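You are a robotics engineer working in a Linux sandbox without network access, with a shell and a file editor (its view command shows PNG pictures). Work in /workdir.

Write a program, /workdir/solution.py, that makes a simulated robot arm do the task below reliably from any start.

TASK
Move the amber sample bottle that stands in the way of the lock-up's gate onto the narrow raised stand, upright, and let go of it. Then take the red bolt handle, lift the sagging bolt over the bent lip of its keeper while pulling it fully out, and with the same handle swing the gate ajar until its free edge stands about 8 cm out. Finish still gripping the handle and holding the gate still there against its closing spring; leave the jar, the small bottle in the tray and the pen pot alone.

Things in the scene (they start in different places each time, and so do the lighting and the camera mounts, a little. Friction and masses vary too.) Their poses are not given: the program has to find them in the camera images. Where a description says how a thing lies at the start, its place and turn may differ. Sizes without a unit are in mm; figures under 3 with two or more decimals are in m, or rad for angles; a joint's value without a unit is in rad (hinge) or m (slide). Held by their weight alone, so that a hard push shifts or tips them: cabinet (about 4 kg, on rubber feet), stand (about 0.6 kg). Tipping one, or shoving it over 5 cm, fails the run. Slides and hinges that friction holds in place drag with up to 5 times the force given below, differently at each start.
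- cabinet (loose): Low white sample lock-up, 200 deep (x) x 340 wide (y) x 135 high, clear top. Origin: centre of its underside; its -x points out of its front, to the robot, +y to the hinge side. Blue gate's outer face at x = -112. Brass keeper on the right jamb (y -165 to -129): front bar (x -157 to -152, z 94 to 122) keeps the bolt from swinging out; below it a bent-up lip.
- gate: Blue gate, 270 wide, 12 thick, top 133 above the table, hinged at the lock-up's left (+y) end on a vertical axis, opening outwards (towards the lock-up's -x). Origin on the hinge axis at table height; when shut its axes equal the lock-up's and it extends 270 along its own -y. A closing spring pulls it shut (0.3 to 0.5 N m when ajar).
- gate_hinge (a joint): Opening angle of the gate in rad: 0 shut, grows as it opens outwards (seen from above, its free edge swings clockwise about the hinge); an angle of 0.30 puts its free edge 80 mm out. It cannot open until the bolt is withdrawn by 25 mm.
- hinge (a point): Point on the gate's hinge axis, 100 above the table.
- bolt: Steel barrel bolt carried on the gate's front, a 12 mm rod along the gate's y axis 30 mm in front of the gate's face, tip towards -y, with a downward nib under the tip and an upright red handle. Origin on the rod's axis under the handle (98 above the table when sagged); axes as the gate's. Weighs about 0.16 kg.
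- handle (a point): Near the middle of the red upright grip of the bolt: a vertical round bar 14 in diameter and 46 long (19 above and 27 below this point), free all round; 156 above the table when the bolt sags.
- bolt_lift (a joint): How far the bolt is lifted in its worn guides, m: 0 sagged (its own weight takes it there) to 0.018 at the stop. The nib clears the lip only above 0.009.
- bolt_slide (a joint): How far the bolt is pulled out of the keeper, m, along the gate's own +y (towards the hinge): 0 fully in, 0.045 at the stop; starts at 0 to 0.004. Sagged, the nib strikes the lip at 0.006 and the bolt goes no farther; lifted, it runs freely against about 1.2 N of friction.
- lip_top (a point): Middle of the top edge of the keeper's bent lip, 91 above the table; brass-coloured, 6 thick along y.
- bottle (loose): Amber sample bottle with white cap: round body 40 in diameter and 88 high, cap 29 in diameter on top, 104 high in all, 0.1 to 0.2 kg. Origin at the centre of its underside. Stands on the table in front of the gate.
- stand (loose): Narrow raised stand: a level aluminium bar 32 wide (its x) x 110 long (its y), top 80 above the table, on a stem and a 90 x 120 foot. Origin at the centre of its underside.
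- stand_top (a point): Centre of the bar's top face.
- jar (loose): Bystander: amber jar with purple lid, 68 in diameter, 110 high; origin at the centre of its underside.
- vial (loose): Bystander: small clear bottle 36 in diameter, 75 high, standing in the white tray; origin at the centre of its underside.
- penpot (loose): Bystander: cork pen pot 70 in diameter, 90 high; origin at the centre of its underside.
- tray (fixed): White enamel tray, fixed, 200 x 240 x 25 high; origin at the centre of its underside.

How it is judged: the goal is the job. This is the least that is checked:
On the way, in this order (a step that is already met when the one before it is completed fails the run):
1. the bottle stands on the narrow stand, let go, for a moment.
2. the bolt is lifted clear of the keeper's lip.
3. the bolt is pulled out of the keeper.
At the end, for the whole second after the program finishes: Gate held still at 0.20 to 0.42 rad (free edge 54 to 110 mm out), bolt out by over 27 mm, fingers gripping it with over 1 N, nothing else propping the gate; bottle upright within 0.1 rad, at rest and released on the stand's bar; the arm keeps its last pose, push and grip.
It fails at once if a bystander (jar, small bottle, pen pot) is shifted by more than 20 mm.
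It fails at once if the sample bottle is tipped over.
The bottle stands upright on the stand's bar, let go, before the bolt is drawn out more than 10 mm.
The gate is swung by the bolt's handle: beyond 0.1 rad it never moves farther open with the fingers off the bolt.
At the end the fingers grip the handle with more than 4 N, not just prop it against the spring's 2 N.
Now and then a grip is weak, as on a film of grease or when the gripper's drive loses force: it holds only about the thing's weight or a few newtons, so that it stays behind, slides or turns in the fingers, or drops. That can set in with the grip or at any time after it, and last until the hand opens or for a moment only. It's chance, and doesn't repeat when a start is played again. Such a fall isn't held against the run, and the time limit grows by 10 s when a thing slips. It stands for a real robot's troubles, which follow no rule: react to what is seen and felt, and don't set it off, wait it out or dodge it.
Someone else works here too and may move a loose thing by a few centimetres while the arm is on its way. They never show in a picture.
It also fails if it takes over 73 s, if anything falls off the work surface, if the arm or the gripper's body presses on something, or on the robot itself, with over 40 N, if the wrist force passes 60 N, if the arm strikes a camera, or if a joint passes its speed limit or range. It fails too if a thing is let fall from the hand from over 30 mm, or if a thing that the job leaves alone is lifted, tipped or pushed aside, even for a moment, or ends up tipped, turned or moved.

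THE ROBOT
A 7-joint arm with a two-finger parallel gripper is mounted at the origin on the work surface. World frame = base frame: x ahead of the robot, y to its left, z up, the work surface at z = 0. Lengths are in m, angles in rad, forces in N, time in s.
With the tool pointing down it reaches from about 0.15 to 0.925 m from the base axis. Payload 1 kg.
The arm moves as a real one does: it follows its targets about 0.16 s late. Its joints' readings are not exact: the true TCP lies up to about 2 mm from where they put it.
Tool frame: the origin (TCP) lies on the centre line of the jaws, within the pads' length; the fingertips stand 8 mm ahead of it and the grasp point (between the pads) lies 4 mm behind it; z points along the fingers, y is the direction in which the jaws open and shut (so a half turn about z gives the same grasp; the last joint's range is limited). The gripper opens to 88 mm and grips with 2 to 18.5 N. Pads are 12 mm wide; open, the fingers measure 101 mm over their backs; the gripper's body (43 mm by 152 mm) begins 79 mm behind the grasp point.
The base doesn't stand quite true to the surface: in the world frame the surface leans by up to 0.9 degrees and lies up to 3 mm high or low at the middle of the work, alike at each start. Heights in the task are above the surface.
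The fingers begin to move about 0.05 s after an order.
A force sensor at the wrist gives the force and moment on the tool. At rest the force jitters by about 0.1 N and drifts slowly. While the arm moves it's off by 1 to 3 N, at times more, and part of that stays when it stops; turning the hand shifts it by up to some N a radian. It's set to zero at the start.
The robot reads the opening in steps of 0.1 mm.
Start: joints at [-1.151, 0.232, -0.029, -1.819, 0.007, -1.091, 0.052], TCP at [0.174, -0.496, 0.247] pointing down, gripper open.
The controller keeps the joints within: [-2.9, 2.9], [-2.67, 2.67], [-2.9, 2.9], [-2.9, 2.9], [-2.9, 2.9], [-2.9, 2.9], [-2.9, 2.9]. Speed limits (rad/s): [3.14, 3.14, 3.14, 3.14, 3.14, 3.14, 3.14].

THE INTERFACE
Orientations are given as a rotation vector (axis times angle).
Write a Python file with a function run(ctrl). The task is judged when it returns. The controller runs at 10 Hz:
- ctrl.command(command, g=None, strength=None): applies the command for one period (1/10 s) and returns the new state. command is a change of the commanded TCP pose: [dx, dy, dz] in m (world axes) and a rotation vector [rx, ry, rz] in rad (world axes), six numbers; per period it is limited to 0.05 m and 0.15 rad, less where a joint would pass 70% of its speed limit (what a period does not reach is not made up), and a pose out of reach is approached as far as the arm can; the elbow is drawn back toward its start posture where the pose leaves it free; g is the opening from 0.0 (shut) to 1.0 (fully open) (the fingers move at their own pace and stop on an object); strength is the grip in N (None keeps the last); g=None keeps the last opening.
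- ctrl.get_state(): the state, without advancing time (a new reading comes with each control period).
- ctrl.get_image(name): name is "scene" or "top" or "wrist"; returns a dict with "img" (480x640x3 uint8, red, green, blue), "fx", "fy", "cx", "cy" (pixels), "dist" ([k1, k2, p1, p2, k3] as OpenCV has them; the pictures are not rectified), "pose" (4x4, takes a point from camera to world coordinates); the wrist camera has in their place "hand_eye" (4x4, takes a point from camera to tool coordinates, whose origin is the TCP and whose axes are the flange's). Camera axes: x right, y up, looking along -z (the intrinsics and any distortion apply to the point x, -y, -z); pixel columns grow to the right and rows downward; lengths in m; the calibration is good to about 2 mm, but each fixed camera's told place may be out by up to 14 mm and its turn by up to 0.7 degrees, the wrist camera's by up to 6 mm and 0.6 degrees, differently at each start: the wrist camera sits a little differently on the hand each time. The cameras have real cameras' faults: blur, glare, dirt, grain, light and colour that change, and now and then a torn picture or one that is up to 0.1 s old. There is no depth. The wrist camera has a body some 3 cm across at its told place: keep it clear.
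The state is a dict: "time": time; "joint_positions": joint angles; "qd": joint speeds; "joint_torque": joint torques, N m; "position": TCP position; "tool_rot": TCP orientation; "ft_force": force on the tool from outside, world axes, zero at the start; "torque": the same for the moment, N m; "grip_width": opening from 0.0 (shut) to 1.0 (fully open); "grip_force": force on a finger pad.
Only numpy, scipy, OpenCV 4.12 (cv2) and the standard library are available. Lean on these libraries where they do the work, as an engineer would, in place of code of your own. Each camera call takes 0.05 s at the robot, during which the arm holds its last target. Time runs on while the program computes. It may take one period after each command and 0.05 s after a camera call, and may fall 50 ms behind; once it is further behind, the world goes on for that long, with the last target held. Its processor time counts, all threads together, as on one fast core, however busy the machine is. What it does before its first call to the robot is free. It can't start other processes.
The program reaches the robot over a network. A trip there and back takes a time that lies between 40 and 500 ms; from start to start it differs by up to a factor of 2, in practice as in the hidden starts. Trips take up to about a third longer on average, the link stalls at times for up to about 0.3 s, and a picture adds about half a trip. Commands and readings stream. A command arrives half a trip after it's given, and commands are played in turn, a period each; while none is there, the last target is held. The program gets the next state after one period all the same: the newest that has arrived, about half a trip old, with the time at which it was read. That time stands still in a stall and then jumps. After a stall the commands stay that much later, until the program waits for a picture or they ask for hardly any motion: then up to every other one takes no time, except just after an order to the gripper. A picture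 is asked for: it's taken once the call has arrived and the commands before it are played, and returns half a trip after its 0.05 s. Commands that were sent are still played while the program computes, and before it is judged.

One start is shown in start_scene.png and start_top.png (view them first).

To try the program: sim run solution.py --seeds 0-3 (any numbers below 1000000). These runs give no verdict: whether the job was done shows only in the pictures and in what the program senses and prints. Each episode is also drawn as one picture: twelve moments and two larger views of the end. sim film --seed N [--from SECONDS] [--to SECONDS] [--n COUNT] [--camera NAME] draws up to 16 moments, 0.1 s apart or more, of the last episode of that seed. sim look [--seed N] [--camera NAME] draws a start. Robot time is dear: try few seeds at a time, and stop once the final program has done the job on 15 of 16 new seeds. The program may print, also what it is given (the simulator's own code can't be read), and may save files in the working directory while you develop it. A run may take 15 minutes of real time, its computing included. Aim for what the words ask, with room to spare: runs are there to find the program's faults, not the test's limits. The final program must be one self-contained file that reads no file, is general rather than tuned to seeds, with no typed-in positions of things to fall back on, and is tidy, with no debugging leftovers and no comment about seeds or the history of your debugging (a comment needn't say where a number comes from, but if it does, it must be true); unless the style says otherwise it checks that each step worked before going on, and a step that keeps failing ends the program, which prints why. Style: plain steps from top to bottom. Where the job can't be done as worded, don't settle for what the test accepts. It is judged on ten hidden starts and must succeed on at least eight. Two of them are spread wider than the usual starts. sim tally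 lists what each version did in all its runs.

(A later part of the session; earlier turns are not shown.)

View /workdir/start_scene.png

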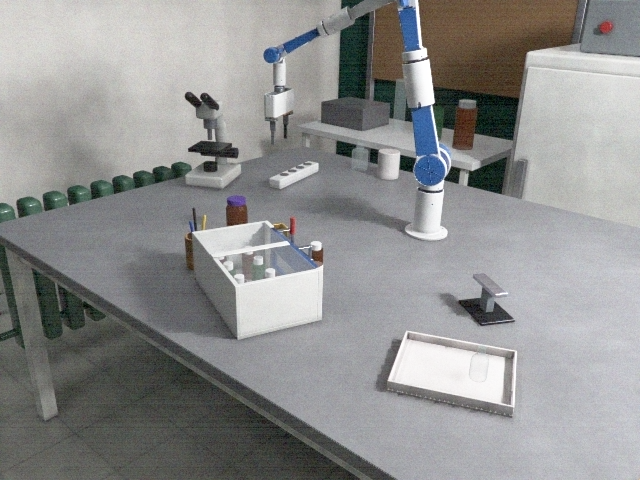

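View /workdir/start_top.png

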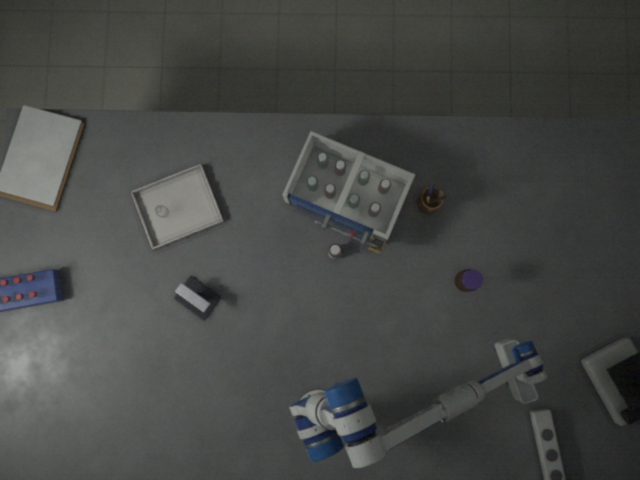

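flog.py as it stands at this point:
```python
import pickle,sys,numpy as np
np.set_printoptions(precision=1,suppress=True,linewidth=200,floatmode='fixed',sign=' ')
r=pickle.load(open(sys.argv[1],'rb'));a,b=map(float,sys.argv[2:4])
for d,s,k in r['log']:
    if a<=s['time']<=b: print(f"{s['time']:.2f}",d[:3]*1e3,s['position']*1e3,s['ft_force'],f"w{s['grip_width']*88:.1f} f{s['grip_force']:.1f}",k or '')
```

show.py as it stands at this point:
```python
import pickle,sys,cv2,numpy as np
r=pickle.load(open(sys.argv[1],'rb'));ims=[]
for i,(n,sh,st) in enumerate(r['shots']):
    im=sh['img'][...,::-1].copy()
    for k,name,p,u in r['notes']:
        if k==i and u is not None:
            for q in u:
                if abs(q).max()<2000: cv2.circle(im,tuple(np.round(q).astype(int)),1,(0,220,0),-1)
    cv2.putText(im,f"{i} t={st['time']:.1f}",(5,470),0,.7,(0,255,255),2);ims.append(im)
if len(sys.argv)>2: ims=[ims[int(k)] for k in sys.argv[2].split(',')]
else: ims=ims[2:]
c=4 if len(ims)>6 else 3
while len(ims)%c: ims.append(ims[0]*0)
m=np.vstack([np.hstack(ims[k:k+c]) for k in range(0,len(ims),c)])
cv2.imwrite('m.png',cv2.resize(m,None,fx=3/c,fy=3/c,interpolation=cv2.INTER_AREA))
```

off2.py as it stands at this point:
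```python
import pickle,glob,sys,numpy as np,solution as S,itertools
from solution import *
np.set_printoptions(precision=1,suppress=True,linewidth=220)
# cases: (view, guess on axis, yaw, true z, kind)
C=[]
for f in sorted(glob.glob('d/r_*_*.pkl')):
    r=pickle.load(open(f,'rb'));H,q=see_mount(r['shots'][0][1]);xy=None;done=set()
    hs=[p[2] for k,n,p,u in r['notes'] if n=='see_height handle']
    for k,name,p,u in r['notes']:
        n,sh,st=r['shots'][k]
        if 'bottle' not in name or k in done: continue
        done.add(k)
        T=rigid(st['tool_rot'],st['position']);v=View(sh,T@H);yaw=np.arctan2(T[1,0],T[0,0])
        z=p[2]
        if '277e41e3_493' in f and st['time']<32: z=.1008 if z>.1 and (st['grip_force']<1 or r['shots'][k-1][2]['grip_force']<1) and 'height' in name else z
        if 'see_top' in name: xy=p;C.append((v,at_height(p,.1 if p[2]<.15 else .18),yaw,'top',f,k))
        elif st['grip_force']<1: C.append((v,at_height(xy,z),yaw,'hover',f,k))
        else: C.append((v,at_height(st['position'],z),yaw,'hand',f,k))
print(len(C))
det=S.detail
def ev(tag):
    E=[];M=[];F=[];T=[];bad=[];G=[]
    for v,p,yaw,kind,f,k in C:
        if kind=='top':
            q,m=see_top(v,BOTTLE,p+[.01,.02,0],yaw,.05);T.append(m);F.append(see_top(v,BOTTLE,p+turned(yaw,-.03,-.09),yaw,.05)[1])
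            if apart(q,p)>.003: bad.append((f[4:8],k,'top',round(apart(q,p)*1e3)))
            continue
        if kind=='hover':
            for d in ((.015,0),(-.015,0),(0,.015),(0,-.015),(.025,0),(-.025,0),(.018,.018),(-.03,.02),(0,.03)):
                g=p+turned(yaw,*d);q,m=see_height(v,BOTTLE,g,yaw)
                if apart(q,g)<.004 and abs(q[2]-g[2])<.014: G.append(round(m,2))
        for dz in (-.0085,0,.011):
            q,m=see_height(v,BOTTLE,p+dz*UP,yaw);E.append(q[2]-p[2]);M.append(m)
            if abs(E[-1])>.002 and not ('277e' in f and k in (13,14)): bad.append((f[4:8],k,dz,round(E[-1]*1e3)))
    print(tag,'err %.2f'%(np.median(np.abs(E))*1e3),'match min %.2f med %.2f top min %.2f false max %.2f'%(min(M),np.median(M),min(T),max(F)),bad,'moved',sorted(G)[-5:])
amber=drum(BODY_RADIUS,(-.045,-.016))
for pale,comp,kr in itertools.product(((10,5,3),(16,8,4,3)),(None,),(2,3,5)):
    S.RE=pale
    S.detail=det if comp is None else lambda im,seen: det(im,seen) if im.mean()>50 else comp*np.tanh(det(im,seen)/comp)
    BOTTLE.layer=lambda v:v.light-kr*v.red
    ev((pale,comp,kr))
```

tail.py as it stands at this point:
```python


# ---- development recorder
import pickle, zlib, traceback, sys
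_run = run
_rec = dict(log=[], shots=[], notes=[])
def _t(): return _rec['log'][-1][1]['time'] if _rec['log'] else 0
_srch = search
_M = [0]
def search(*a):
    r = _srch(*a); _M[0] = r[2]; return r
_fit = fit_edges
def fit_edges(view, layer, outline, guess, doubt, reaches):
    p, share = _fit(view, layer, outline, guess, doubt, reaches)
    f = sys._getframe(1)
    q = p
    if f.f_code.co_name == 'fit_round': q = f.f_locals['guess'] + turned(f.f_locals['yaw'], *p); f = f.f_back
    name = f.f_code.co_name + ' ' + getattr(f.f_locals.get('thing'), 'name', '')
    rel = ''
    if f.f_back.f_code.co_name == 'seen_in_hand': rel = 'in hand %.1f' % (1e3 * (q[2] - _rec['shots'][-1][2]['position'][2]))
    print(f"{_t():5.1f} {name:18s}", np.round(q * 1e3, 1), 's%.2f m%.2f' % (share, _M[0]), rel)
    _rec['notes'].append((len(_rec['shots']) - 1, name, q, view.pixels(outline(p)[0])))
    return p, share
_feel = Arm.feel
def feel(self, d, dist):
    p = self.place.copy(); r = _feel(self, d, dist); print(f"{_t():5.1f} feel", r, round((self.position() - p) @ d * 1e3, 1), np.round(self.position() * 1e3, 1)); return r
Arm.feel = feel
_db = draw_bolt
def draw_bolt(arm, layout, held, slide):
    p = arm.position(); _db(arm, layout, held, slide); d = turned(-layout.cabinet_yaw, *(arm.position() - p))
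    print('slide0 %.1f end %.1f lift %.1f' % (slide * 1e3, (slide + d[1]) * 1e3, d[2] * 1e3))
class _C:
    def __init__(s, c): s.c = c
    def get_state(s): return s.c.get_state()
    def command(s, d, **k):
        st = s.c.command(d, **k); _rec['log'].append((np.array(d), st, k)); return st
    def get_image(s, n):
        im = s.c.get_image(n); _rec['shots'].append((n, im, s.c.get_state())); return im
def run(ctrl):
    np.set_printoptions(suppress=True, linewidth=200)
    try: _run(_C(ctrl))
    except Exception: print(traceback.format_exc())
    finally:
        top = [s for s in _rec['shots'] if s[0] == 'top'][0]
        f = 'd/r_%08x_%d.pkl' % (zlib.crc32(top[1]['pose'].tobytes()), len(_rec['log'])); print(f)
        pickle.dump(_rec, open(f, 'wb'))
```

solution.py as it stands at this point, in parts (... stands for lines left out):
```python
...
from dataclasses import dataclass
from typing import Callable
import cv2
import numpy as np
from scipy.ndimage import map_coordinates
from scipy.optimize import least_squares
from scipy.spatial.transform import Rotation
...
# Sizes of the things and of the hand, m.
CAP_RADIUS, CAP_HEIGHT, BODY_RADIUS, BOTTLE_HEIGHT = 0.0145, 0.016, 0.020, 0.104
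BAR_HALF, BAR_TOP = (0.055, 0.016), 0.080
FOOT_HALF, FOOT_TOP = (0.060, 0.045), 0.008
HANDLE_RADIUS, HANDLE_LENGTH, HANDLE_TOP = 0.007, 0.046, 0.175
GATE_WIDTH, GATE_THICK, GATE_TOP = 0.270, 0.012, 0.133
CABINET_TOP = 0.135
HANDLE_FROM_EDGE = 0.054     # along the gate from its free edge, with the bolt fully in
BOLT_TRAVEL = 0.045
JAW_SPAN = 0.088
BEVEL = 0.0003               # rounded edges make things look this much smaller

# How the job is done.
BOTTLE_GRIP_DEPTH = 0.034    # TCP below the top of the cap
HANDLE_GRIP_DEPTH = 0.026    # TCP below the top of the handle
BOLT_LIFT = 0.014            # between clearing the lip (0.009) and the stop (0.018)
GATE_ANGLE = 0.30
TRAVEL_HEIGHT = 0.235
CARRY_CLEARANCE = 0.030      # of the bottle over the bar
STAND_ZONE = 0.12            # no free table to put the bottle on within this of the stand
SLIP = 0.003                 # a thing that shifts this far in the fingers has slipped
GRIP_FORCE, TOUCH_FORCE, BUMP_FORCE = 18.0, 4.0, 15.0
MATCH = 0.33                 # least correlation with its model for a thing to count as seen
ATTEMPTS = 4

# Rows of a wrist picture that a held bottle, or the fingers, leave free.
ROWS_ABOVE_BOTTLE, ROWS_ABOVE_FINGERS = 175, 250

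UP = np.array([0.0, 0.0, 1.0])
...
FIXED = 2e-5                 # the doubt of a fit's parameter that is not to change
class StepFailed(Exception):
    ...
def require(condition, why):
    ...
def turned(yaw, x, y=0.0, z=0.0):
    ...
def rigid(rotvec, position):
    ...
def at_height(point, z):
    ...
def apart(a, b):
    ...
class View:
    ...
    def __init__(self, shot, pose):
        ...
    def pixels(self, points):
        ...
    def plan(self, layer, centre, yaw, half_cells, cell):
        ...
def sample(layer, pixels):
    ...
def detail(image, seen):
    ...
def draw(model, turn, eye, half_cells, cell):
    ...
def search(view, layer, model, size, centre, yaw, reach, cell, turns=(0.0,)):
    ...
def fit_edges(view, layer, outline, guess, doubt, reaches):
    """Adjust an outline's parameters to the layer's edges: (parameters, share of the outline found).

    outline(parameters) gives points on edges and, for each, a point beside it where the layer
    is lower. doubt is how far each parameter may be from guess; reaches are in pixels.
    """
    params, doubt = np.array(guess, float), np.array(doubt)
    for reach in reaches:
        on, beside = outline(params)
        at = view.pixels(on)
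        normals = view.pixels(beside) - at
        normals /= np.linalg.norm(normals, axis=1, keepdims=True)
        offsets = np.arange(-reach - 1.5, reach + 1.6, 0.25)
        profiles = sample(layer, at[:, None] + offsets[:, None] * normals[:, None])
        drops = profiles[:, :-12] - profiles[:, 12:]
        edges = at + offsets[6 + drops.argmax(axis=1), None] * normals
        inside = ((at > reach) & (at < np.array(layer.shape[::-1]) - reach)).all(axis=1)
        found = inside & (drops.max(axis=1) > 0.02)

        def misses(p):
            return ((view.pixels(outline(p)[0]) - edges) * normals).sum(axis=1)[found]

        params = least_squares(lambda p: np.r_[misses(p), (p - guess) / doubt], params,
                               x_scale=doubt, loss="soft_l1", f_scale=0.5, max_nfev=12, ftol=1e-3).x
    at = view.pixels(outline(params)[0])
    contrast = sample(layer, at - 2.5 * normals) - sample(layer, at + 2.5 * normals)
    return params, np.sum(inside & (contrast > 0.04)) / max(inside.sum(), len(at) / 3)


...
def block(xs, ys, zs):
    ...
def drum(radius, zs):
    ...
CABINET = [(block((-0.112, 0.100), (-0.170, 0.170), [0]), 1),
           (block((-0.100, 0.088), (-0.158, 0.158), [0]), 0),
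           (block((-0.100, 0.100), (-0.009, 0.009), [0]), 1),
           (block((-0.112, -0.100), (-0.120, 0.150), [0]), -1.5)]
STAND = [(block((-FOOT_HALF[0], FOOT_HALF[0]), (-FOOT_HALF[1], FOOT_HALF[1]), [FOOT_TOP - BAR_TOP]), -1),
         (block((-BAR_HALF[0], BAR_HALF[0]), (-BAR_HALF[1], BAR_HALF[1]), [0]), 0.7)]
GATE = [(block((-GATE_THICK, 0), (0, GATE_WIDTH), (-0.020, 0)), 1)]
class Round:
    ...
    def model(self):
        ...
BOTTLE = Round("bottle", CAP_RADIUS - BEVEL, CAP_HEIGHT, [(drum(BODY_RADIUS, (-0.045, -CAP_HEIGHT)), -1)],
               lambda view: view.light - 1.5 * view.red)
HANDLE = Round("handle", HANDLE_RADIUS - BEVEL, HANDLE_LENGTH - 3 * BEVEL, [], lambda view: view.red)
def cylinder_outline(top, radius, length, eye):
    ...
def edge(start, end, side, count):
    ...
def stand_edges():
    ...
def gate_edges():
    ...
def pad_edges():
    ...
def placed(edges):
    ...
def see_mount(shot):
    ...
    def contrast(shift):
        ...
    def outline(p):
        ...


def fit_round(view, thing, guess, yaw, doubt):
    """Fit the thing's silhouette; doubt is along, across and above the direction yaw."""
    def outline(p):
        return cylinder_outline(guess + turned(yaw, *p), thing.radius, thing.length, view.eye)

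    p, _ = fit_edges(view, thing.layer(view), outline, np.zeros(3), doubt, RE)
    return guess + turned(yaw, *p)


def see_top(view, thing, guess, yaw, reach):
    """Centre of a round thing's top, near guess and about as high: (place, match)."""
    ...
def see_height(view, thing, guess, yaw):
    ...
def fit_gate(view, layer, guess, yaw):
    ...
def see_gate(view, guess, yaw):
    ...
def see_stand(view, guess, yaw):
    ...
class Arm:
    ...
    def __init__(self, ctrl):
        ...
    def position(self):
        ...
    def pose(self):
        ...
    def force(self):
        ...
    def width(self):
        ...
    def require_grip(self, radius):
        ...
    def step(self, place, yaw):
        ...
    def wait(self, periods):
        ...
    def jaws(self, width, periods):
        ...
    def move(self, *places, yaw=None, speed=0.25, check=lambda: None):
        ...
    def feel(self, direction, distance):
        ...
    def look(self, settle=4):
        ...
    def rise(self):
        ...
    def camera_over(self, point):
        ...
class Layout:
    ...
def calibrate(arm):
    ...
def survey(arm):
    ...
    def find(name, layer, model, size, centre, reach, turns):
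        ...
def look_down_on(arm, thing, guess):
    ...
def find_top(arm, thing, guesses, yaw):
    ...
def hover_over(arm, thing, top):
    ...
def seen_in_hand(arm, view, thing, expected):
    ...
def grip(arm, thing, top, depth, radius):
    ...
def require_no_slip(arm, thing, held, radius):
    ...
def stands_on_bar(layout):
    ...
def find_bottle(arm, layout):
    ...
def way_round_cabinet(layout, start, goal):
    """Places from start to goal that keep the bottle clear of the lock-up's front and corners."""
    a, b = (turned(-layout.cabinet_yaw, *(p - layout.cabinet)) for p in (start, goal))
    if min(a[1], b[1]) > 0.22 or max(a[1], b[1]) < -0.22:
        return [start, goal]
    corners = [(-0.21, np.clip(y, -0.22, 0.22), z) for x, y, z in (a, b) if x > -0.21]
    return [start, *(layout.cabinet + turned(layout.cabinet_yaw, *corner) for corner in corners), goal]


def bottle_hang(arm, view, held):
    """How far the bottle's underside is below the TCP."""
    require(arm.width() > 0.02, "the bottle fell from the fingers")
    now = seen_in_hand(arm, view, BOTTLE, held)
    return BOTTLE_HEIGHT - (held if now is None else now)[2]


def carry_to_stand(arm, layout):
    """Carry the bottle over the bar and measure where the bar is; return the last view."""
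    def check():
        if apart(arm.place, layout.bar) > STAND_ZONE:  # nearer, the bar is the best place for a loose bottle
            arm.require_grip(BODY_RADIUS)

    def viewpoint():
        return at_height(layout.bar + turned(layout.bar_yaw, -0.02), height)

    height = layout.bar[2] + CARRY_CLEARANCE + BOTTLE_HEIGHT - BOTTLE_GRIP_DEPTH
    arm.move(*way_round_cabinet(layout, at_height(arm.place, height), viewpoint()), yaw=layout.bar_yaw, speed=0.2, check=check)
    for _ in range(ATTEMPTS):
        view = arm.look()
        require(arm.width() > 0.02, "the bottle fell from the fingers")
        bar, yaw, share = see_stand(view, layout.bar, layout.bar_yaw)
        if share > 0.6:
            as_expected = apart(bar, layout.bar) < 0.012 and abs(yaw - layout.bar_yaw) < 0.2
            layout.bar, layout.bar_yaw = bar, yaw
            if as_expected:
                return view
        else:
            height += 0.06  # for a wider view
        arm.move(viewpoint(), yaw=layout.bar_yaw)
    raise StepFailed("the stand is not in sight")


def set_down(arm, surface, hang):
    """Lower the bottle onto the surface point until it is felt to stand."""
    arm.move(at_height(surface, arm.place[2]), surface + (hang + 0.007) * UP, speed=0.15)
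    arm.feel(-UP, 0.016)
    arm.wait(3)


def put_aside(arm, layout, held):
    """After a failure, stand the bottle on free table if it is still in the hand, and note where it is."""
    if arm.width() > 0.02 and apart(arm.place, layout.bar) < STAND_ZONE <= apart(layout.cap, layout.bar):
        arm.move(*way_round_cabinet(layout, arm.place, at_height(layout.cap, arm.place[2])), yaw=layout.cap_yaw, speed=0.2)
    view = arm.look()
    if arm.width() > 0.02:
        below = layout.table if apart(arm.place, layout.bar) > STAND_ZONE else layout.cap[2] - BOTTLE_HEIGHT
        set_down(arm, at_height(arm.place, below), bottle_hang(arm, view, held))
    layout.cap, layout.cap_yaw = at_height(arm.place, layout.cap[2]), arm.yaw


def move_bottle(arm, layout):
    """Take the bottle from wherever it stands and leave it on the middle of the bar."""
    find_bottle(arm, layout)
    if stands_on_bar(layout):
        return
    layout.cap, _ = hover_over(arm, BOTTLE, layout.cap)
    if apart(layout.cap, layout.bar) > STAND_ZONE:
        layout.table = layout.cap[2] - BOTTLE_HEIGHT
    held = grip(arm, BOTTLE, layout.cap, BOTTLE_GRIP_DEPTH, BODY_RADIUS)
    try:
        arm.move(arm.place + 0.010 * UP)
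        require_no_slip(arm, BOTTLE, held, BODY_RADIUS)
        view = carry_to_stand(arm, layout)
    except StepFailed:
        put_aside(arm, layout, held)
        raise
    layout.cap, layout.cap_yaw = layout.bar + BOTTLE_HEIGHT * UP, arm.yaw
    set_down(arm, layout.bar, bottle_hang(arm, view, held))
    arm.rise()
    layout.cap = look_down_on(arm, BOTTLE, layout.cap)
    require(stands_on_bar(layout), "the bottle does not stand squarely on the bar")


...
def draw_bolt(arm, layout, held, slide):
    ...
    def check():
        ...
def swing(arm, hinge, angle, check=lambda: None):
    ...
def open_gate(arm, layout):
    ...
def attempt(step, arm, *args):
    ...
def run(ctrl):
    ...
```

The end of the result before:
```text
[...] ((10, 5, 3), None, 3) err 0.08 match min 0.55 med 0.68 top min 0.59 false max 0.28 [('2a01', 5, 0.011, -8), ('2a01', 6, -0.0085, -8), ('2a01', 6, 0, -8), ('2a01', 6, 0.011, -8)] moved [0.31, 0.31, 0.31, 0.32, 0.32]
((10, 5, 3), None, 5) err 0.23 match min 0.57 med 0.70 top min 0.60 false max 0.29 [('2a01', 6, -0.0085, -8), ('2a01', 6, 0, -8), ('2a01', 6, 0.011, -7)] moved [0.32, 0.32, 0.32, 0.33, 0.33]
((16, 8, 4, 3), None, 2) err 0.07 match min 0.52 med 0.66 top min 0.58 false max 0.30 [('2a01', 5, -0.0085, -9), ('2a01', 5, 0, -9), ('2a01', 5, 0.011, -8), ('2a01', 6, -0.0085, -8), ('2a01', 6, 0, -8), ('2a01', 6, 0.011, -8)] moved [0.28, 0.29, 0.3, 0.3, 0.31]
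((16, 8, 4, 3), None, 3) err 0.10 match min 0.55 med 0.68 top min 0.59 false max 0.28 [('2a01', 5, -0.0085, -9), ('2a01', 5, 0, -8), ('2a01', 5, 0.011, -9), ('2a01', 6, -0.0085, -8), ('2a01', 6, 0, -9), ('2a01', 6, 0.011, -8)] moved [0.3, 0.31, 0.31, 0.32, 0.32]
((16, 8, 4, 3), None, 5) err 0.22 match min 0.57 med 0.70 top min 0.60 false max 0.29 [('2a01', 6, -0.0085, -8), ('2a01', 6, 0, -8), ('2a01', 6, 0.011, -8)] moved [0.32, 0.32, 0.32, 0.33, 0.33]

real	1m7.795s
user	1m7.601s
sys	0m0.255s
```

```bash
cd /workdir; cat > t7.py <<'E'
import pickle,numpy as np,cv2,solution as S
from solution import *
np.set_printoptions(precision=2,suppress=True,linewidth=220)
r=pickle.load(open('d/r_2a01a364_301.pkl','rb'));H,_=see_mount(r['shots'][0][1]);ims=[]
BOTTLE.layer=lambda v:v.light-3*v.red
S.RE=(16,8,4,3)
for k in (5,6):
    n,sh,st=r['shots'][k];T=rigid(st['tool_rot'],st['position']);v=View(sh,T@H);yaw=np.arctan2(T[1,0],T[0,0])
    p=[x[2] for x in r['notes'] if x[0]==k][-1]
    L=BOTTLE.layer(v)
    print([round(search(v,L,BOTTLE.model,.028,at_height(st['position'],p[2]+dz),yaw,(0,.008),.001)[2],2) for dz in np.arange(-.016,.0121,.002)])
    q,m=see_height(v,BOTTLE,at_height(st['position'],p[2]),yaw);print(p*1e3,q*1e3)
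    im=cv2.cvtColor(cv2.resize(np.uint8(np.clip(L*150+20,0,255))[180:450,260:500],None,fx=3,fy=3),cv2.COLOR_GRAY2BGR)
    for pp,c in((p,(0,200,0)),(q,(0,0,255))):
        for u in v.pixels(cylinder_outline(pp,BOTTLE.radius,.016,v.eye)[0]): cv2.circle(im,tuple(np.round((u-[260,180])*3+1).astype(int)),2,c,-1)
    ims.append(im)
cv2.imwrite('m.png',np.hstack(ims))
E
python3 t7.py
```

View /workdir/m.png

```text
[0.44, 0.48, 0.51, 0.53, 0.56, 0.58, 0.6, 0.61, 0.61, 0.59, 0.57, 0.53, 0.49, 0.44, 0.42]
[ 500.59 -101.93   99.47] [ 500.56 -102.62   91.09]
[0.46, 0.5, 0.53, 0.55, 0.58, 0.59, 0.6, 0.6, 0.59, 0.58, 0.56, 0.53, 0.49, 0.44, 0.41]
[ 501.01 -102.01  109.34] [ 500.98 -102.65  100.84]
```

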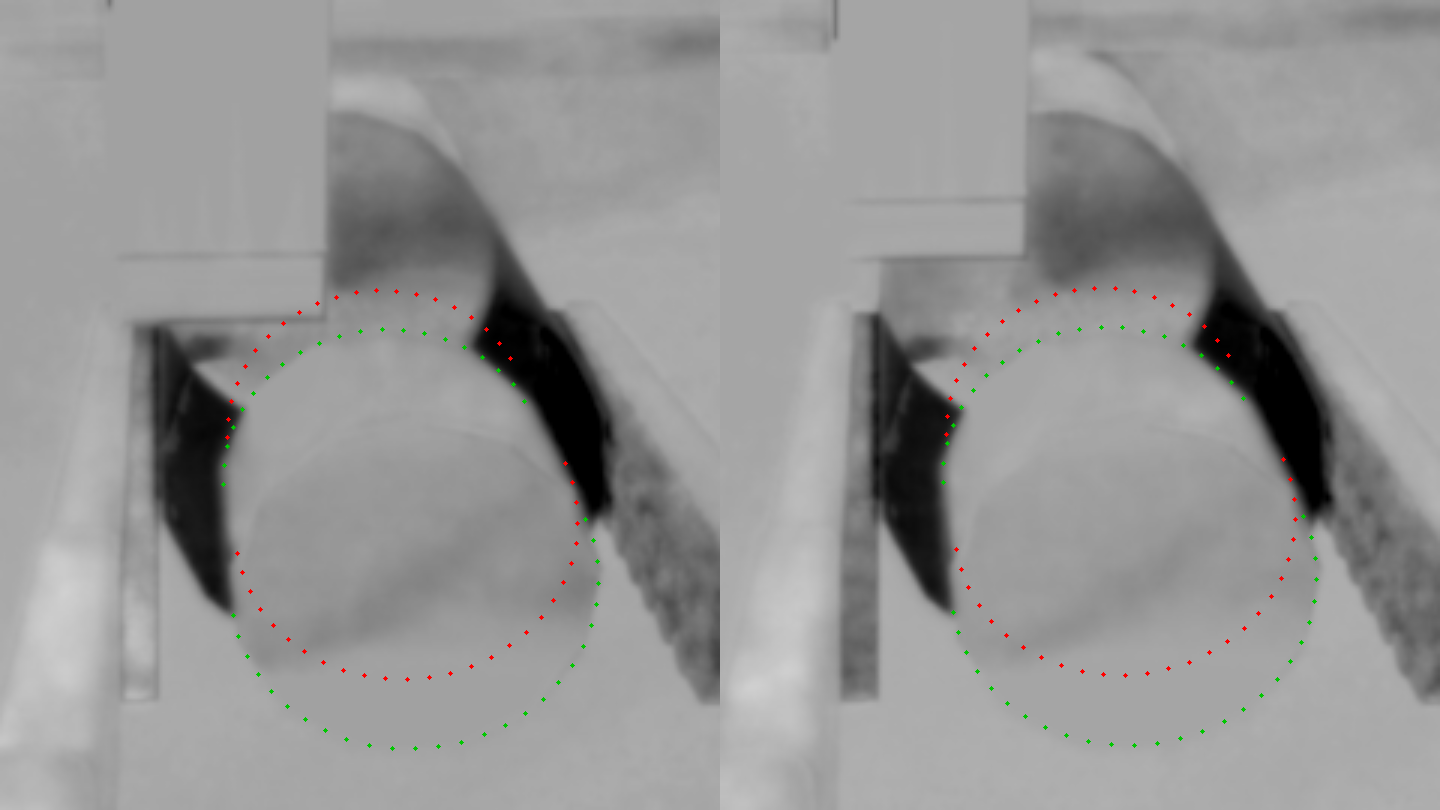

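```bash
cd /workdir; python3 - <<'E'
s=open('solution.py').read()
s=s.replace("""        found = inside & (drops.max(axis=1) > 0.02)
""","""        weights = inside * np.clip(drops.max(axis=1) / 0.25, 0, 1) ** 2
""").replace("* normals).sum(axis=1)[found]","* normals).sum(axis=1) * weights")
open('solution.py','w').write(s)
t=open('off2.py').read()
t=t.replace("((10,5,3),(16,8,4,3)),(None,),(2,3,5)","((5,3),(8,4,3)),(None,),(1.5,2.5)")
open('off2.py','w').write(t)
E
time python3 off2.py
python3 - <<'E'
import sys;sys.path.insert(0,'/workdir')
import pickle,glob,os,solution as S,numpy as np
from solution import *
np.set_printoptions(precision=1,suppress=True,linewidth=220)
for f in sorted(glob.glob('/workdir/d/s_*.pkl'),key=os.path.getmtime):
    sh=pickle.load(open(f,'rb'))['wrist'];H,q=see_mount(sh)
    print((H[:3,3]-sh['hand_eye'][:3,3])*1e3,Rotation.from_matrix(H[:3,:3]@sh['hand_eye'][:3,:3].T).as_rotvec()*1e3,round(q,2))
E
```

```text
77
((5, 3), None, 1.5) err 0.32 match min 0.49 med 0.61 top min 0.58 false max 0.31 [] moved [0.27, 0.28, 0.28, 0.29, 0.3]
((5, 3), None, 2.5) err 0.48 match min 0.54 med 0.68 top min 0.60 false max 0.29 [('277e', 8, 0, 2), ('277e', 11, -0.0085, 2), ('277e', 11, 0, 2), ('277e', 11, 0.011, 2), ('277e', 18, -0.0085, 3), ('277e', 18, 0, 3), ('277e', 18, 0.011, 3), ('277e', 19, -0.0085, 3), ('277e', 19, 0, 3), ('277e', 19, 0.011, 3), ('277e', 20, -0.0085, 3), ('277e', 20, 0, 3), ('277e', 20, 0.011, 2)] moved [0.3, 0.31, 0.31, 0.31, 0.32]
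((8, 4, 3), None, 1.5) err 0.32 match min 0.49 med 0.61 top min 0.58 false max 0.31 [] moved [0.27, 0.28, 0.28, 0.29, 0.3]
((8, 4, 3), None, 2.5) err 0.52 match min 0.54 med 0.68 top min 0.60 false max 0.29 [('277e', 6, 0, 2), ('277e', 11, -0.0085, 3), ('277e', 11, 0, 3), ('277e', 11, 0.011, 2), ('277e', 18, -0.0085, 3), ('277e', 18, 0, 3), ('277e', 18, 0.011, 3), ('277e', 19, -0.0085, 3), ('277e', 19, 0, 3), ('277e', 19, 0.011, 3), ('277e', 20, -0.0085, 3), ('277e', 20, 0, 3), ('277e', 20, 0.011, 3)] moved [0.3, 0.31, 0.31, 0.31, 0.32]
[ 3.2 -2.2  1.7] [-2.9 -0.2  6.6] 0.99
[2.3 4.  0.9] [-0.3  0.   5.7] 1.0
[-0.6 -0.9  2.5] [-3.1  0.8  1.5] 0.99
[ 4.4 -1.8 -0.9] [ 0.7 -0.8 -7.9] 0.9
[-4.4 -2.2 -2.4] [ 0.5  0.6 -5.4] 1.0
[-1.5 -0.2 -4.7] [-1.1  0.4  6.7] 1.0
[ 0.3 -2.3  4.1] [-0.2  0.2 -0.4] 0.92
[-0.2  1.5  1.5] [0.  1.2 4.6] 1.0
[ 0.7 -2.8  1.9] [ 0.5 -6.  -0.6] 1.0
[1.3 1.3 1.4] [ 2.4 -0.8 -8.2] 1.0
[ 3.3  3.3 -2.9] [-2.3 -0.8  3.9] 0.98
[ 4.4 -1.  -2.1] [ 8.6  0.6 -1.6] 0.99

real	0m39.663s
user	0m39.924s
sys	0m0.227s
```

```bash
cd /workdir; python3 - <<'E'
s=open('solution.py').read()
s=s.replace("doubt, RE)","doubt, (6, 3))").replace("RE=(4,3)\n","").replace("MATCH = 0.33","MATCH = 0.38")
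s=s.replace("HANDLE_FROM_EDGE = 0.054     # along","HANDLE_FROM_EDGE = 0.0525    # measured along").replace("arm.feel(-UP, 0.016)","arm.feel(-UP, 0.019)")
open('solution.py','w').write(s)
E
cat > inj.py <<'E'

_cmd = _C.command
_I = dict(n=0, active=None)
def _command(s, d, **k):
    names = []; f = sys._getframe(1)
    while f: names.append(f.f_code.co_name); f = f.f_back
    if k.get('g', 0) > 0.05 and _I['active']: _I['active'] = None
    if FAULTS and FAULTS[0][0] in names:
        _I['n'] += 1
        if _I['n'] >= FAULTS[0][1]:
            _I['active'] = FAULTS.pop(0)[2]; _I['n'] = 0; _I['k'] = 0; print('   INJECT', _I['active'], _t())
    a = _I['active']
    if a in ('weak', 'grease'): k['strength'] = 2.0
    if a == 'drop':
        _I['k'] += 1
        k['g'] = 0.85 if _I['k'] < 4 else 0.0
    return _fake(_cmd(s, d, **k))
def _fake(st):
    if _I['active'] == 'grease' and st['grip_force'] > 0.5: st = dict(st, grip_force=18.0)
    return st
_C.command = _command
_C.get_state = lambda s: _fake(s.c.get_state())
E
(cat solution.py tail.py; echo "FAULTS=[('carry_to_stand',13,'weak'),('draw_bolt',16,'grease')]"; cat inj.py) > dev1.py
(cat solution.py tail.py; echo "FAULTS=[('carry_to_stand',14,'drop'),('swing',14,'weak')]"; cat inj.py) > dev2.py
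sim run dev1.py --seeds 8; sim run dev2.py --seeds 11
```

```text
seed 8: ran (56.39 s, 0.42 s of it while the program computed)
  peaks (forces smoothed over 0.04 s; joint_speed as a share of its limit): {'wrist_N': 11.14, 'joint_speed': 0.48}; upsets: ['stand was moved 16 mm at 12.6 s']
  printed:
      0.0 see_mount          [ 1.4  1.4  1.4  2.5 -0.8 -8.1] s1.00 m0.00 
      3.3 see_top bottle     [550.5 -26.5 104. ] s1.00 m0.71 
      4.9 see_top bottle     [549.2 -26.8 104. ] s1.00 m0.86 
      6.4 see_height bottle  [549.5 -27.4 100.4] s0.81 m0.29 
      8.4 see_height bottle  [549.5 -26.3 101.1] s0.46 m0.23 in hand 34.6
      9.3 see_height bottle  [549.8 -26.4 111.3] s0.46 m0.21 in hand 34.6
       INJECT weak 10.7
     11.3 see_height bottle  [440.9 109.6 207.7] s0.92 m0.17 in hand 27.0
     14.4 feel True 9.6 [442.1 110.2  70.9]
    At 14.7 s, move_bottle: the grip is weak
     16.8 see_top bottle     [439.6 110.6 100.4] s1.00 m0.81 
     18.2 see_top bottle     [439.3 110.2 100.4] s1.00 m0.87 
     19.7 see_height bottle  [439.6 110.  100.1] s1.00 m0.36 
     21.7 see_height bottle  [438.7 109.9  99.1] s0.85 m0.25 in hand 33.3
     22.7 see_height bottle  [438.6 109.6 108.8] s0.85 m0.26 in hand 33.2
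     24.7 see_stand          [ 439.4  299.7   77.3 1280.3] s1.00 m0.66 
     25.7 see_stand          [ 439.6  298.9   76.6 1296.2] s1.00 m0.62 
     25.7 see_height bottle  [433.1 279.8 212.8] s1.00 m0.25 in hand 33.0
     28.4 feel True 8.7 [439.9 298.3 145.8]
     31.1 see_top bottle     [439.4 299.3 180.6] s1.00 m0.83 
     33.2 see_top handle     [603.3 -27.1 171.1] s1.00 m0.69 
     34.5 see_top handle     [602.5 -27.  171.1] s1.00 m0.73 
     35.8 see_height handle  [602.6 -27.  171.4] s1.00 m0.32 
     35.8 fit_gate           [668.  -52.3 129.4 549.7] s1.00 m0.58 
     37.8 see_height handle  [602.7 -27.3 171.8] s1.00 m0.46 in hand 26.4
     39.0 see_height handle  [602.2 -27.4 185.5] s1.00 m0.49 in hand 26.6
       INJECT grease 39.75
    At 40.2 s, open_gate: the thing is not between the pads
     42.2 see_top handle     [602.6 -26.2 171.4] s1.00 m0.66 
     43.5 see_top handle     [601.9 -26.1 171.4] s1.00 m0.72 
     44.9 see_height handle  [601.9 -26.1 171.9] s1.00 m0.34 
     44.9 fit_gate           [668.1 -52.6 129.4 549. ] s1.00 m0.58 
     46.9 see_height handle  [601.7 -26.  172.6] s1.00 m0.46 in hand 26.8
     48.1 see_height handle  [601.3 -26.  185.7] s1.00 m0.49 in hand 26.8
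     51.7 feel True 5.8 [578.9   9.4 160. ]
     52.1 see_height handle  [579.2   9.3 187.4] s1.00 m0.49 in hand 27.2
    slide0 4.6 end 46.5 lift 14.5
     54.5 see_height handle  [528.2  -0.3 186.7] s1.00 m0.46 in hand 27.3
     54.5 fit_gate           [593.7 -85.3 129.4 246.1] s1.00 m0.46 
    Done: the bottle is on the stand and the gate is held 81 mm ajar.
    d/r_e3262eba_482.pkl
seed 8 drawn, picture: /workdir/pics/film_25_8.png
1 run
seed 11: ran (17.75 s, 0.27 s of it while the program computed)
  peaks (forces smoothed over 0.04 s; joint_speed as a share of its limit): {'wrist_N': 1.28, 'joint_speed': 0.21}
  printed:
      0.0 see_mount          [ 4.4 -1.2 -2.   7.7  0.3 -2.7] s0.99 m0.00 
      2.8 see_top bottle     [482.3 -76.4 104. ] s1.00 m0.68 
      4.1 see_top bottle     [480.8 -76.5 104. ] s1.00 m0.83 
      5.8 see_height bottle  [480.7 -76.8  99.1] s1.00 m0.25 
      7.8 see_height bottle  [481.3 -76.5  99.3] s0.58 m0.24 in hand 34.2
      8.8 see_height bottle  [481.6 -76.6 109.7] s0.58 m0.25 in hand 34.2
       INJECT drop 10.3
    At 11.1 s, move_bottle: the grip is weak
     12.7 see_top bottle     [474.2 134.3  99.1] s0.96 m0.33 
    At 12.9 s, move_bottle: the bottle is not in sight upright
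     14.0 see_top bottle     [474.2 134.4  99.1] s0.96 m0.33 
    At 14.3 s, move_bottle: the bottle is not in sight upright
     15.4 see_top bottle     [474.3 134.3  99.1] s0.96 m0.34 
    At 15.7 s, move_bottle: the bottle is not in sight upright
    Gave up. move_bottle: the bottle is not in sight upright
    d/r_5d046a27_134.pkl
seed 11 drawn, picture: /workdir/pics/film_26_11.png
1 run
```

```bash
cd /workdir; python3 flog.py d/r_5d046a27_134.pkl 10.1 11.3; python3 flog.py d/r_e3262eba_482.pkl 10.5 11.4;  python3 flog.py d/r_e3262eba_482.pkl 39.5 40.5; python3 show.py d/r_5d046a27_134.pkl 6,7,8; sim film --seed 11 --from 10.3 --to 11.8 --n 16 --camera wrist
```

View /workdir/m.png

```text
10.10 [-1.6 27.6  0.0] [477.2 -72.0 174.9] [ 2.3  0.9  0.0] w39.6 f18.0 
10.20 [-1.7 28.8  0.0] [471.9 -57.8 180.4] [ 0.3 -1.1 -2.0] w39.6 f18.0 
10.30 [-1.7 29.7  0.0] [469.1 -34.1 181.5] [ 1.1 -1.7 -1.2] w39.6 f18.0 
10.38 [-1.8 30.2  0.0] [467.7 -13.8 181.8] [-0.5  0.5 -1.8] w39.6 f18.0 {'g': 0.85}
10.50 [-1.8 30.4  0.0] [ 465.7   22.1  181.9] [ 2.1  0.8 -1.0] w40.9 f0.0 {'g': 0.85}
10.59 [ 0.0  0.0  0.0] [ 464.6   49.4  182.3] [ 0.9 -0.4  0.3] w53.9 f0.0 {'g': 0.85}
10.70 [ 0.0  0.0  0.0] [ 462.0   81.4  182.4] [-0.4  1.7  0.7] w71.1 f0.0 {'g': 0.0}
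10.80 [ 0.0  0.0  0.0] [ 460.1   98.4  182.4] [-0.1  1.0 -0.0] w73.0 f0.0 {'g': 0.0}
10.89 [ 0.0  0.0  0.0] [ 459.3  103.7  181.7] [-0.2  0.3 -0.2] w60.4 f0.0 {'g': 0.0}
11.20 [ 0.0  0.0  0.0] [ 458.8  104.9  180.4] [ 0.4  0.2  0.0] w4.8 f0.0 {'g': 0.4839660793133331, 'strength': 18.0}
10.59 [-15.7  26.2   0.0] [532.1 -27.2 180.2] [ 2.3 -0.1 -0.9] w39.6 f18.0 
10.70 [-16.0  26.6   0.0] [514.4  -8.7 181.6] [ 1.3  1.1 -0.9] w39.6 f18.0 
10.79 [-16.0  26.6   0.0] [ 500.4   13.4  181.9] [ 2.1  0.5 -1.5] w39.6 f18.0 {'strength': 2.0}
10.90 [-15.7  26.2   0.0] [ 483.6   41.7  182.1] [ 0.4  0.6 -2.7] w39.9 f2.0 {'strength': 2.0}
11.00 [ 0.0  0.0  0.0] [ 467.7   68.3  182.1] [ 1.7  1.6 -1.3] w39.9 f2.0 {'strength': 2.0}
11.02 [ 0.0  0.0  0.0] [ 465.1   72.8  182.1] [ 2.3  1.8 -2.3] w39.9 f2.0 {'strength': 2.0}
11.02 [ 0.0  0.0  0.0] [ 465.1   72.8  182.1] [ 2.3  1.8 -2.3] w39.9 f2.0 {'strength': 2.0}
11.29 [ 0.0  0.0  0.0] [ 443.1  108.3  181.5] [ 1.7  1.5 -1.0] w39.9 f2.0 {'strength': 2.0}
39.55 [-0.9  1.5  0.0] [602.3 -27.4 159.1] [ 2.2  1.7 -1.8] w13.5 f18.0 
39.66 [-1.2  2.0  0.0] [602.3 -27.4 159.6] [ 2.1  1.4 -1.9] w13.5 f18.0 
39.75 [-1.5  2.4  0.0] [602.2 -27.3 160.0] [ 3.1 -0.7 -2.0] w13.5 f18.0 
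39.80 [-1.7  2.8  0.0] [602.0 -27.3 160.1] [ 3.6 -2.2 -1.8] w13.5 f18.0 {'strength': 2.0}
39.80 [-1.8  3.0  0.0] [602.0 -27.3 160.1] [ 3.6 -2.2 -1.8] w13.5 f18.0 {'strength': 2.0}
40.06 [-1.9  3.1  0.0] [597.0 -19.9 159.3] [ 3.7  0.5 -1.7] w13.1 f1.7 {'strength': 2.0}
40.16 [-1.9  3.1  0.0] [595.1 -15.6 158.8] [ 0.9  1.7 -0.1] w4.5 f0.0 {'strength': 2.0}
40.25 [ 0.0  0.0  0.0] [593.6 -13.0 158.8] [ 1.0  1.2  0.3] w0.6 f0.0 {'g': 0.3355207774522346, 'strength': 18.0}
40.36 [ 0.0  0.0  0.0] [591.9 -10.1 159.0] [ 0.9  2.2 -0.5] w0.4 f0.0 
40.45 [ 0.0  0.0  0.0] [590.8  -8.3 159.1] [ 0.9  1.9 -0.5] w10.6 f0.0 
picture: /workdir/pics/part_0_11.png
```

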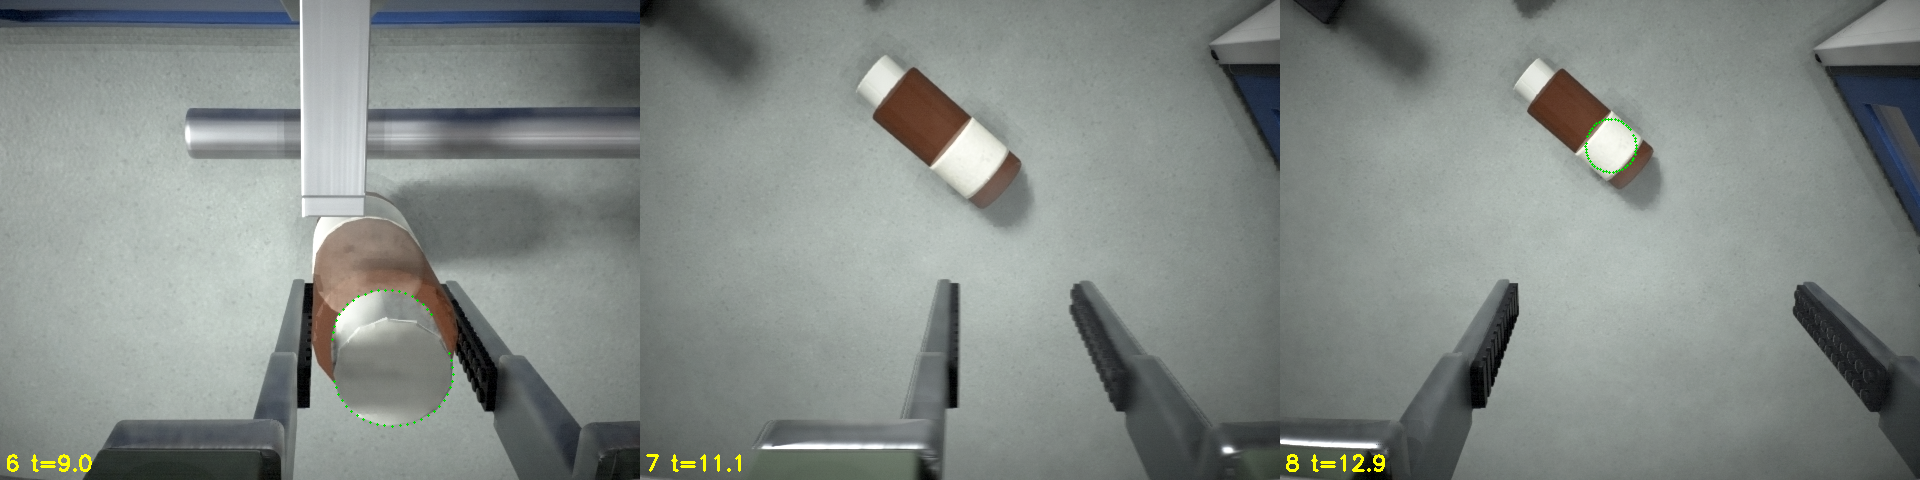

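```bash
cd /workdir; python3 - <<'E'
s=open('solution.py').read()
a=s.index('def set_down(');b=s.index('def move_bottle(')
s=s[:a]+'''def set_down(arm, surface, hang):
    """Lower the bottle onto the surface point until it is felt to stand."""
    width = arm.width()

    def check():
        require(abs(arm.width() - width) < 0.003, "the bottle slid out of the fingers")

    near = surface + (hang + 0.006) * UP
    arm.move(at_height(near, arm.place[2]), at_height(near, min(arm.place[2], near[2] + CARRY_CLEARANCE)), speed=0.12, check=check)
    arm.move(near, speed=0.03, check=check)
    arm.feel(-UP, 0.018)
    arm.wait(3)


def put_aside(arm, layout, held):
    """After a failure, note where the bottle is, and stand it on a free place if it is still in the hand."""
    surface = layout.table
    if arm.width() > BODY_RADIUS and apart(arm.place, layout.bar) < STAND_ZONE:
        surface = layout.cap[2] - BOTTLE_HEIGHT  # back to where it was picked up
        way = way_round_cabinet(layout, arm.place, at_height(layout.cap, arm.place[2]))
        arm.move(*way, yaw=layout.cap_yaw, speed=CARRY_SPEED)
    layout.cap, layout.cap_yaw = at_height(arm.place, surface + BOTTLE_HEIGHT), arm.yaw
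    view = arm.look()
    if arm.width() > BODY_RADIUS:
        set_down(arm, at_height(arm.place, surface), bottle_hang(arm, view, held))


'''+s[b:]
s=s.replace('''    require(arm.width() > 0.02, "the bottle fell from the fingers")
    now =''','''    now =''').replace("arm.width() > 0.02","arm.width() > BODY_RADIUS")
s=s.replace('''    height = layout.bar[2] + CARRY_CLEARANCE + BOTTLE_HEIGHT - BOTTLE_GRIP_DEPTH
    arm.move(*way_round_cabinet(layout, at_height(arm.place, height), viewpoint()), yaw=layout.bar_yaw, speed=0.2, check=check)
''','''    height = layout.table + BAR_TOP + CARRY_CLEARANCE + BOTTLE_HEIGHT - BOTTLE_GRIP_DEPTH
    arm.move(at_height(arm.place, height), check=check)
    arm.move(*way_round_cabinet(layout, arm.place, viewpoint()), yaw=layout.bar_yaw, speed=CARRY_SPEED, check=check)
''')
s=s.replace("STAND_ZONE = 0.12 ","CARRY_SPEED = 0.16\nSTAND_ZONE = 0.12 ")
s=s.replace('''    corners = [(-0.21, np.clip(y, -0.22, 0.22), z) for x, y, z in (a, b) if x > -0.21]
    return [start, *(layout.cabinet + turned(layout.cabinet_yaw, *corner) for corner in corners), goal]
''','''    corners = [(-0.21, np.clip(y, -0.22, 0.22), z) for x, y, z in (a, b) if x > -0.21]
    return [*(layout.cabinet + turned(layout.cabinet_yaw, *corner) for corner in corners), goal]
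''').replace('''    if min(a[1], b[1]) > 0.22 or max(a[1], b[1]) < -0.22:
        return [start, goal]
''','''    if min(a[1], b[1]) > 0.22 or max(a[1], b[1]) < -0.22 or apart(start, goal) < 0.02:
        return [goal]
''')
open('solution.py','w').write(s)
t=open('tail.py').read()
t=t.replace("_M[0] = r[2]; return r","_M[0] = max(_M[0], r[2]); return r").replace("    _rec['notes'].append","    _M[0] = 0\n    _rec['notes'].append").replace("_run = run\n","_run = run\n").replace("    p, share = _fit(","    if sys._getframe(1).f_code.co_name == 'see_mount': pass\n    p, share = _fit(")
open('tail.py','w').write(t)
E
(cat solution.py tail.py; echo "FAULTS=[('set_down',2,'drop'),('swing',14,'weak'),('swing',32,'drop')]"; cat inj.py) > dev1.py
(cat solution.py tail.py; echo "FAULTS=[('grip',14,'weak'),('carry_to_stand',26,'grease'),('feel',6,'grease'),('draw_bolt',2,'grease')]"; cat inj.py) > dev2.py
sim run dev1.py --seeds 12; sim run dev2.py --seeds 13
```

```text
seed 12: ran (19.27 s, 0.33 s of it while the program computed)
  peaks (forces smoothed over 0.04 s; joint_speed as a share of its limit): {'wrist_N': 1.55, 'joint_speed': 0.2}
  printed:
      0.0 see_mount          [-1.8 -0.8  3.7 -3.3 -0.1 -4.3] s1.00 m0.00 
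      2.7 see_top bottle     [427.3 -79.7 104. ] s1.00 m0.82 
      4.2 see_top bottle     [425.4 -80.4 104. ] s1.00 m0.84 
      5.5 see_height bottle  [425.4 -80.8  98.3] s1.00 m0.87 
      7.5 see_height bottle  [425.5 -80.4  97.9] s0.81 m0.77 in hand 33.8
      8.3 see_height bottle  [425.9 -80.5 108.2] s0.81 m0.76 in hand 33.9
     12.2 see_stand          [ 466.7  307.5   80.6 1619.2] s1.00 m0.60 
     12.2 see_height bottle  [469.4 288.3 208.3] s0.67 m0.65 in hand 34.0
       INJECT drop 12.55
    At 12.8 s, move_bottle: the bottle slid out of the fingers
     14.6 see_top bottle     [464.3 349.2  98.3] s0.46 m0.26 
     14.6 see_top bottle     [463.4 328.9 184.6] s0.23 m0.28 
    At 14.8 s, move_bottle: the bottle is not in sight upright
     15.9 see_top bottle     [464.1 349.   98.3] s0.48 m0.27 
     15.9 see_top bottle     [462.6 346.  184.6] s0.19 m0.30 
    At 16.1 s, move_bottle: the bottle is not in sight upright
     17.1 see_top bottle     [463.7 349.   98.3] s0.44 m0.27 
     17.1 see_top bottle     [462.6 345.8 184.6] s0.21 m0.31 
    At 17.3 s, move_bottle: the bottle is not in sight upright
    Gave up. move_bottle: the bottle is not in sight upright
    d/r_eb503a5c_157.pkl
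seed 12 drawn, picture: /workdir/pics/film_27_12.png
1 run
seed 13: ran (56.33 s, 0.5 s of it while the program computed)
  peaks (forces smoothed over 0.04 s; joint_speed as a share of its limit): {'wrist_N': 10.85, 'joint_speed': 0.2}; upsets: ['stand was moved 32 mm at 18.5 s']
  printed:
      0.0 see_mount          [ 0.2 -3.1  2.9  4.5 -1.5 -4. ] s1.00 m0.00 
      2.8 see_top bottle     [505.4 -86.4 104. ] s1.00 m0.69 
      4.3 see_top bottle     [503.5 -86.9 104. ] s1.00 m0.87 
      5.7 see_height bottle  [503.5 -87.2  99.9] s1.00 m0.75 
       INJECT weak 7.2
    At 8.0 s, move_bottle: the grip is weak
     10.2 see_top bottle     [505.1 -86.   99.9] s1.00 m0.78 
     11.5 see_top bottle     [504.3 -86.5  99.9] s1.00 m0.90 
     13.1 see_height bottle  [504.3 -86.5  99.7] s1.00 m0.77 
     15.0 see_height bottle  [503.9 -87.2 100.9] s0.54 m0.62 in hand 35.3
     15.9 see_height bottle  [503.7 -87.1 110.6] s0.54 m0.62 in hand 35.3
       INJECT grease 18.6083
     19.9 see_stand          [ 509.7  384.7  100.2 1670.3] s0.31 m0.42 
     21.3 see_stand          [ 509.4  385.2  121.8 1673.7] s0.32 m0.48 
     22.5 see_stand          [ 464.3  302.    87.5 1947.2] s1.00 m0.55 
     23.7 see_stand          [ 463.5  301.4   86.  1951.7] s1.00 m0.68 
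     23.7 see_height bottle  [471.6 282.5 330.9] s0.58 m0.57 in hand 35.2
       INJECT grease 26.8917
     29.2 feel True 16.4 [463.9 301.1 144.4]
     31.9 see_top bottle     [462.7 301.7 190. ] s1.00 m0.66 
     34.1 see_top handle     [ 566.  -153.   170.7] s1.00 m0.66 
     35.3 see_top handle     [ 565.1 -153.1  170.7] s1.00 m0.72 
     36.6 see_height handle  [ 564.8 -153.1  171.8] s1.00 m0.66 
     36.6 fit_gate           [ 610.8 -206.   129.8   69.2] s1.00 m0.63 
     38.6 see_height handle  [ 565.2 -153.4  171.6] s1.00 m0.70 in hand 26.4
       INJECT grease 38.8667
     39.8 see_height handle  [ 564.8 -153.4  185.8] s1.00 m0.71 in hand 26.5
    At 40.9 s, open_gate: the thing is not between the pads
     42.9 see_top handle     [ 565.5 -152.9  171.8] s1.00 m0.66 
     44.1 see_top handle     [ 564.9 -152.7  171.8] s1.00 m0.71 
     45.4 see_height handle  [ 564.8 -152.8  172. ] s1.00 m0.65 
     45.4 fit_gate           [ 610.9 -205.8  129.8   69.4] s1.00 m0.63 
     47.4 see_height handle  [ 564.8 -152.8  172.5] s1.00 m0.69 in hand 26.6
     48.6 see_height handle  [ 564.4 -152.7  186. ] s1.00 m0.68 in hand 26.7
     51.8 feel True 4.2 [ 560.7 -111.3  159.7]
     52.2 see_height handle  [ 560.6 -111.4  186.9] s1.00 m0.69 in hand 27.1
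    slide0 3.6 end 45.2 lift 13.9
     54.6 see_height handle  [510.6 -96.4 186.5] s1.00 m0.74 in hand 27.1
     54.6 fit_gate           [ 528.7 -201.5  129.8 -237.6] s0.99 m0.00 
    Done: the bottle is on the stand and the gate is held 82 mm ajar.
    d/r_ce638299_492.pkl
seed 13 drawn, picture: /workdir/pics/film_28_13.png
1 run
```

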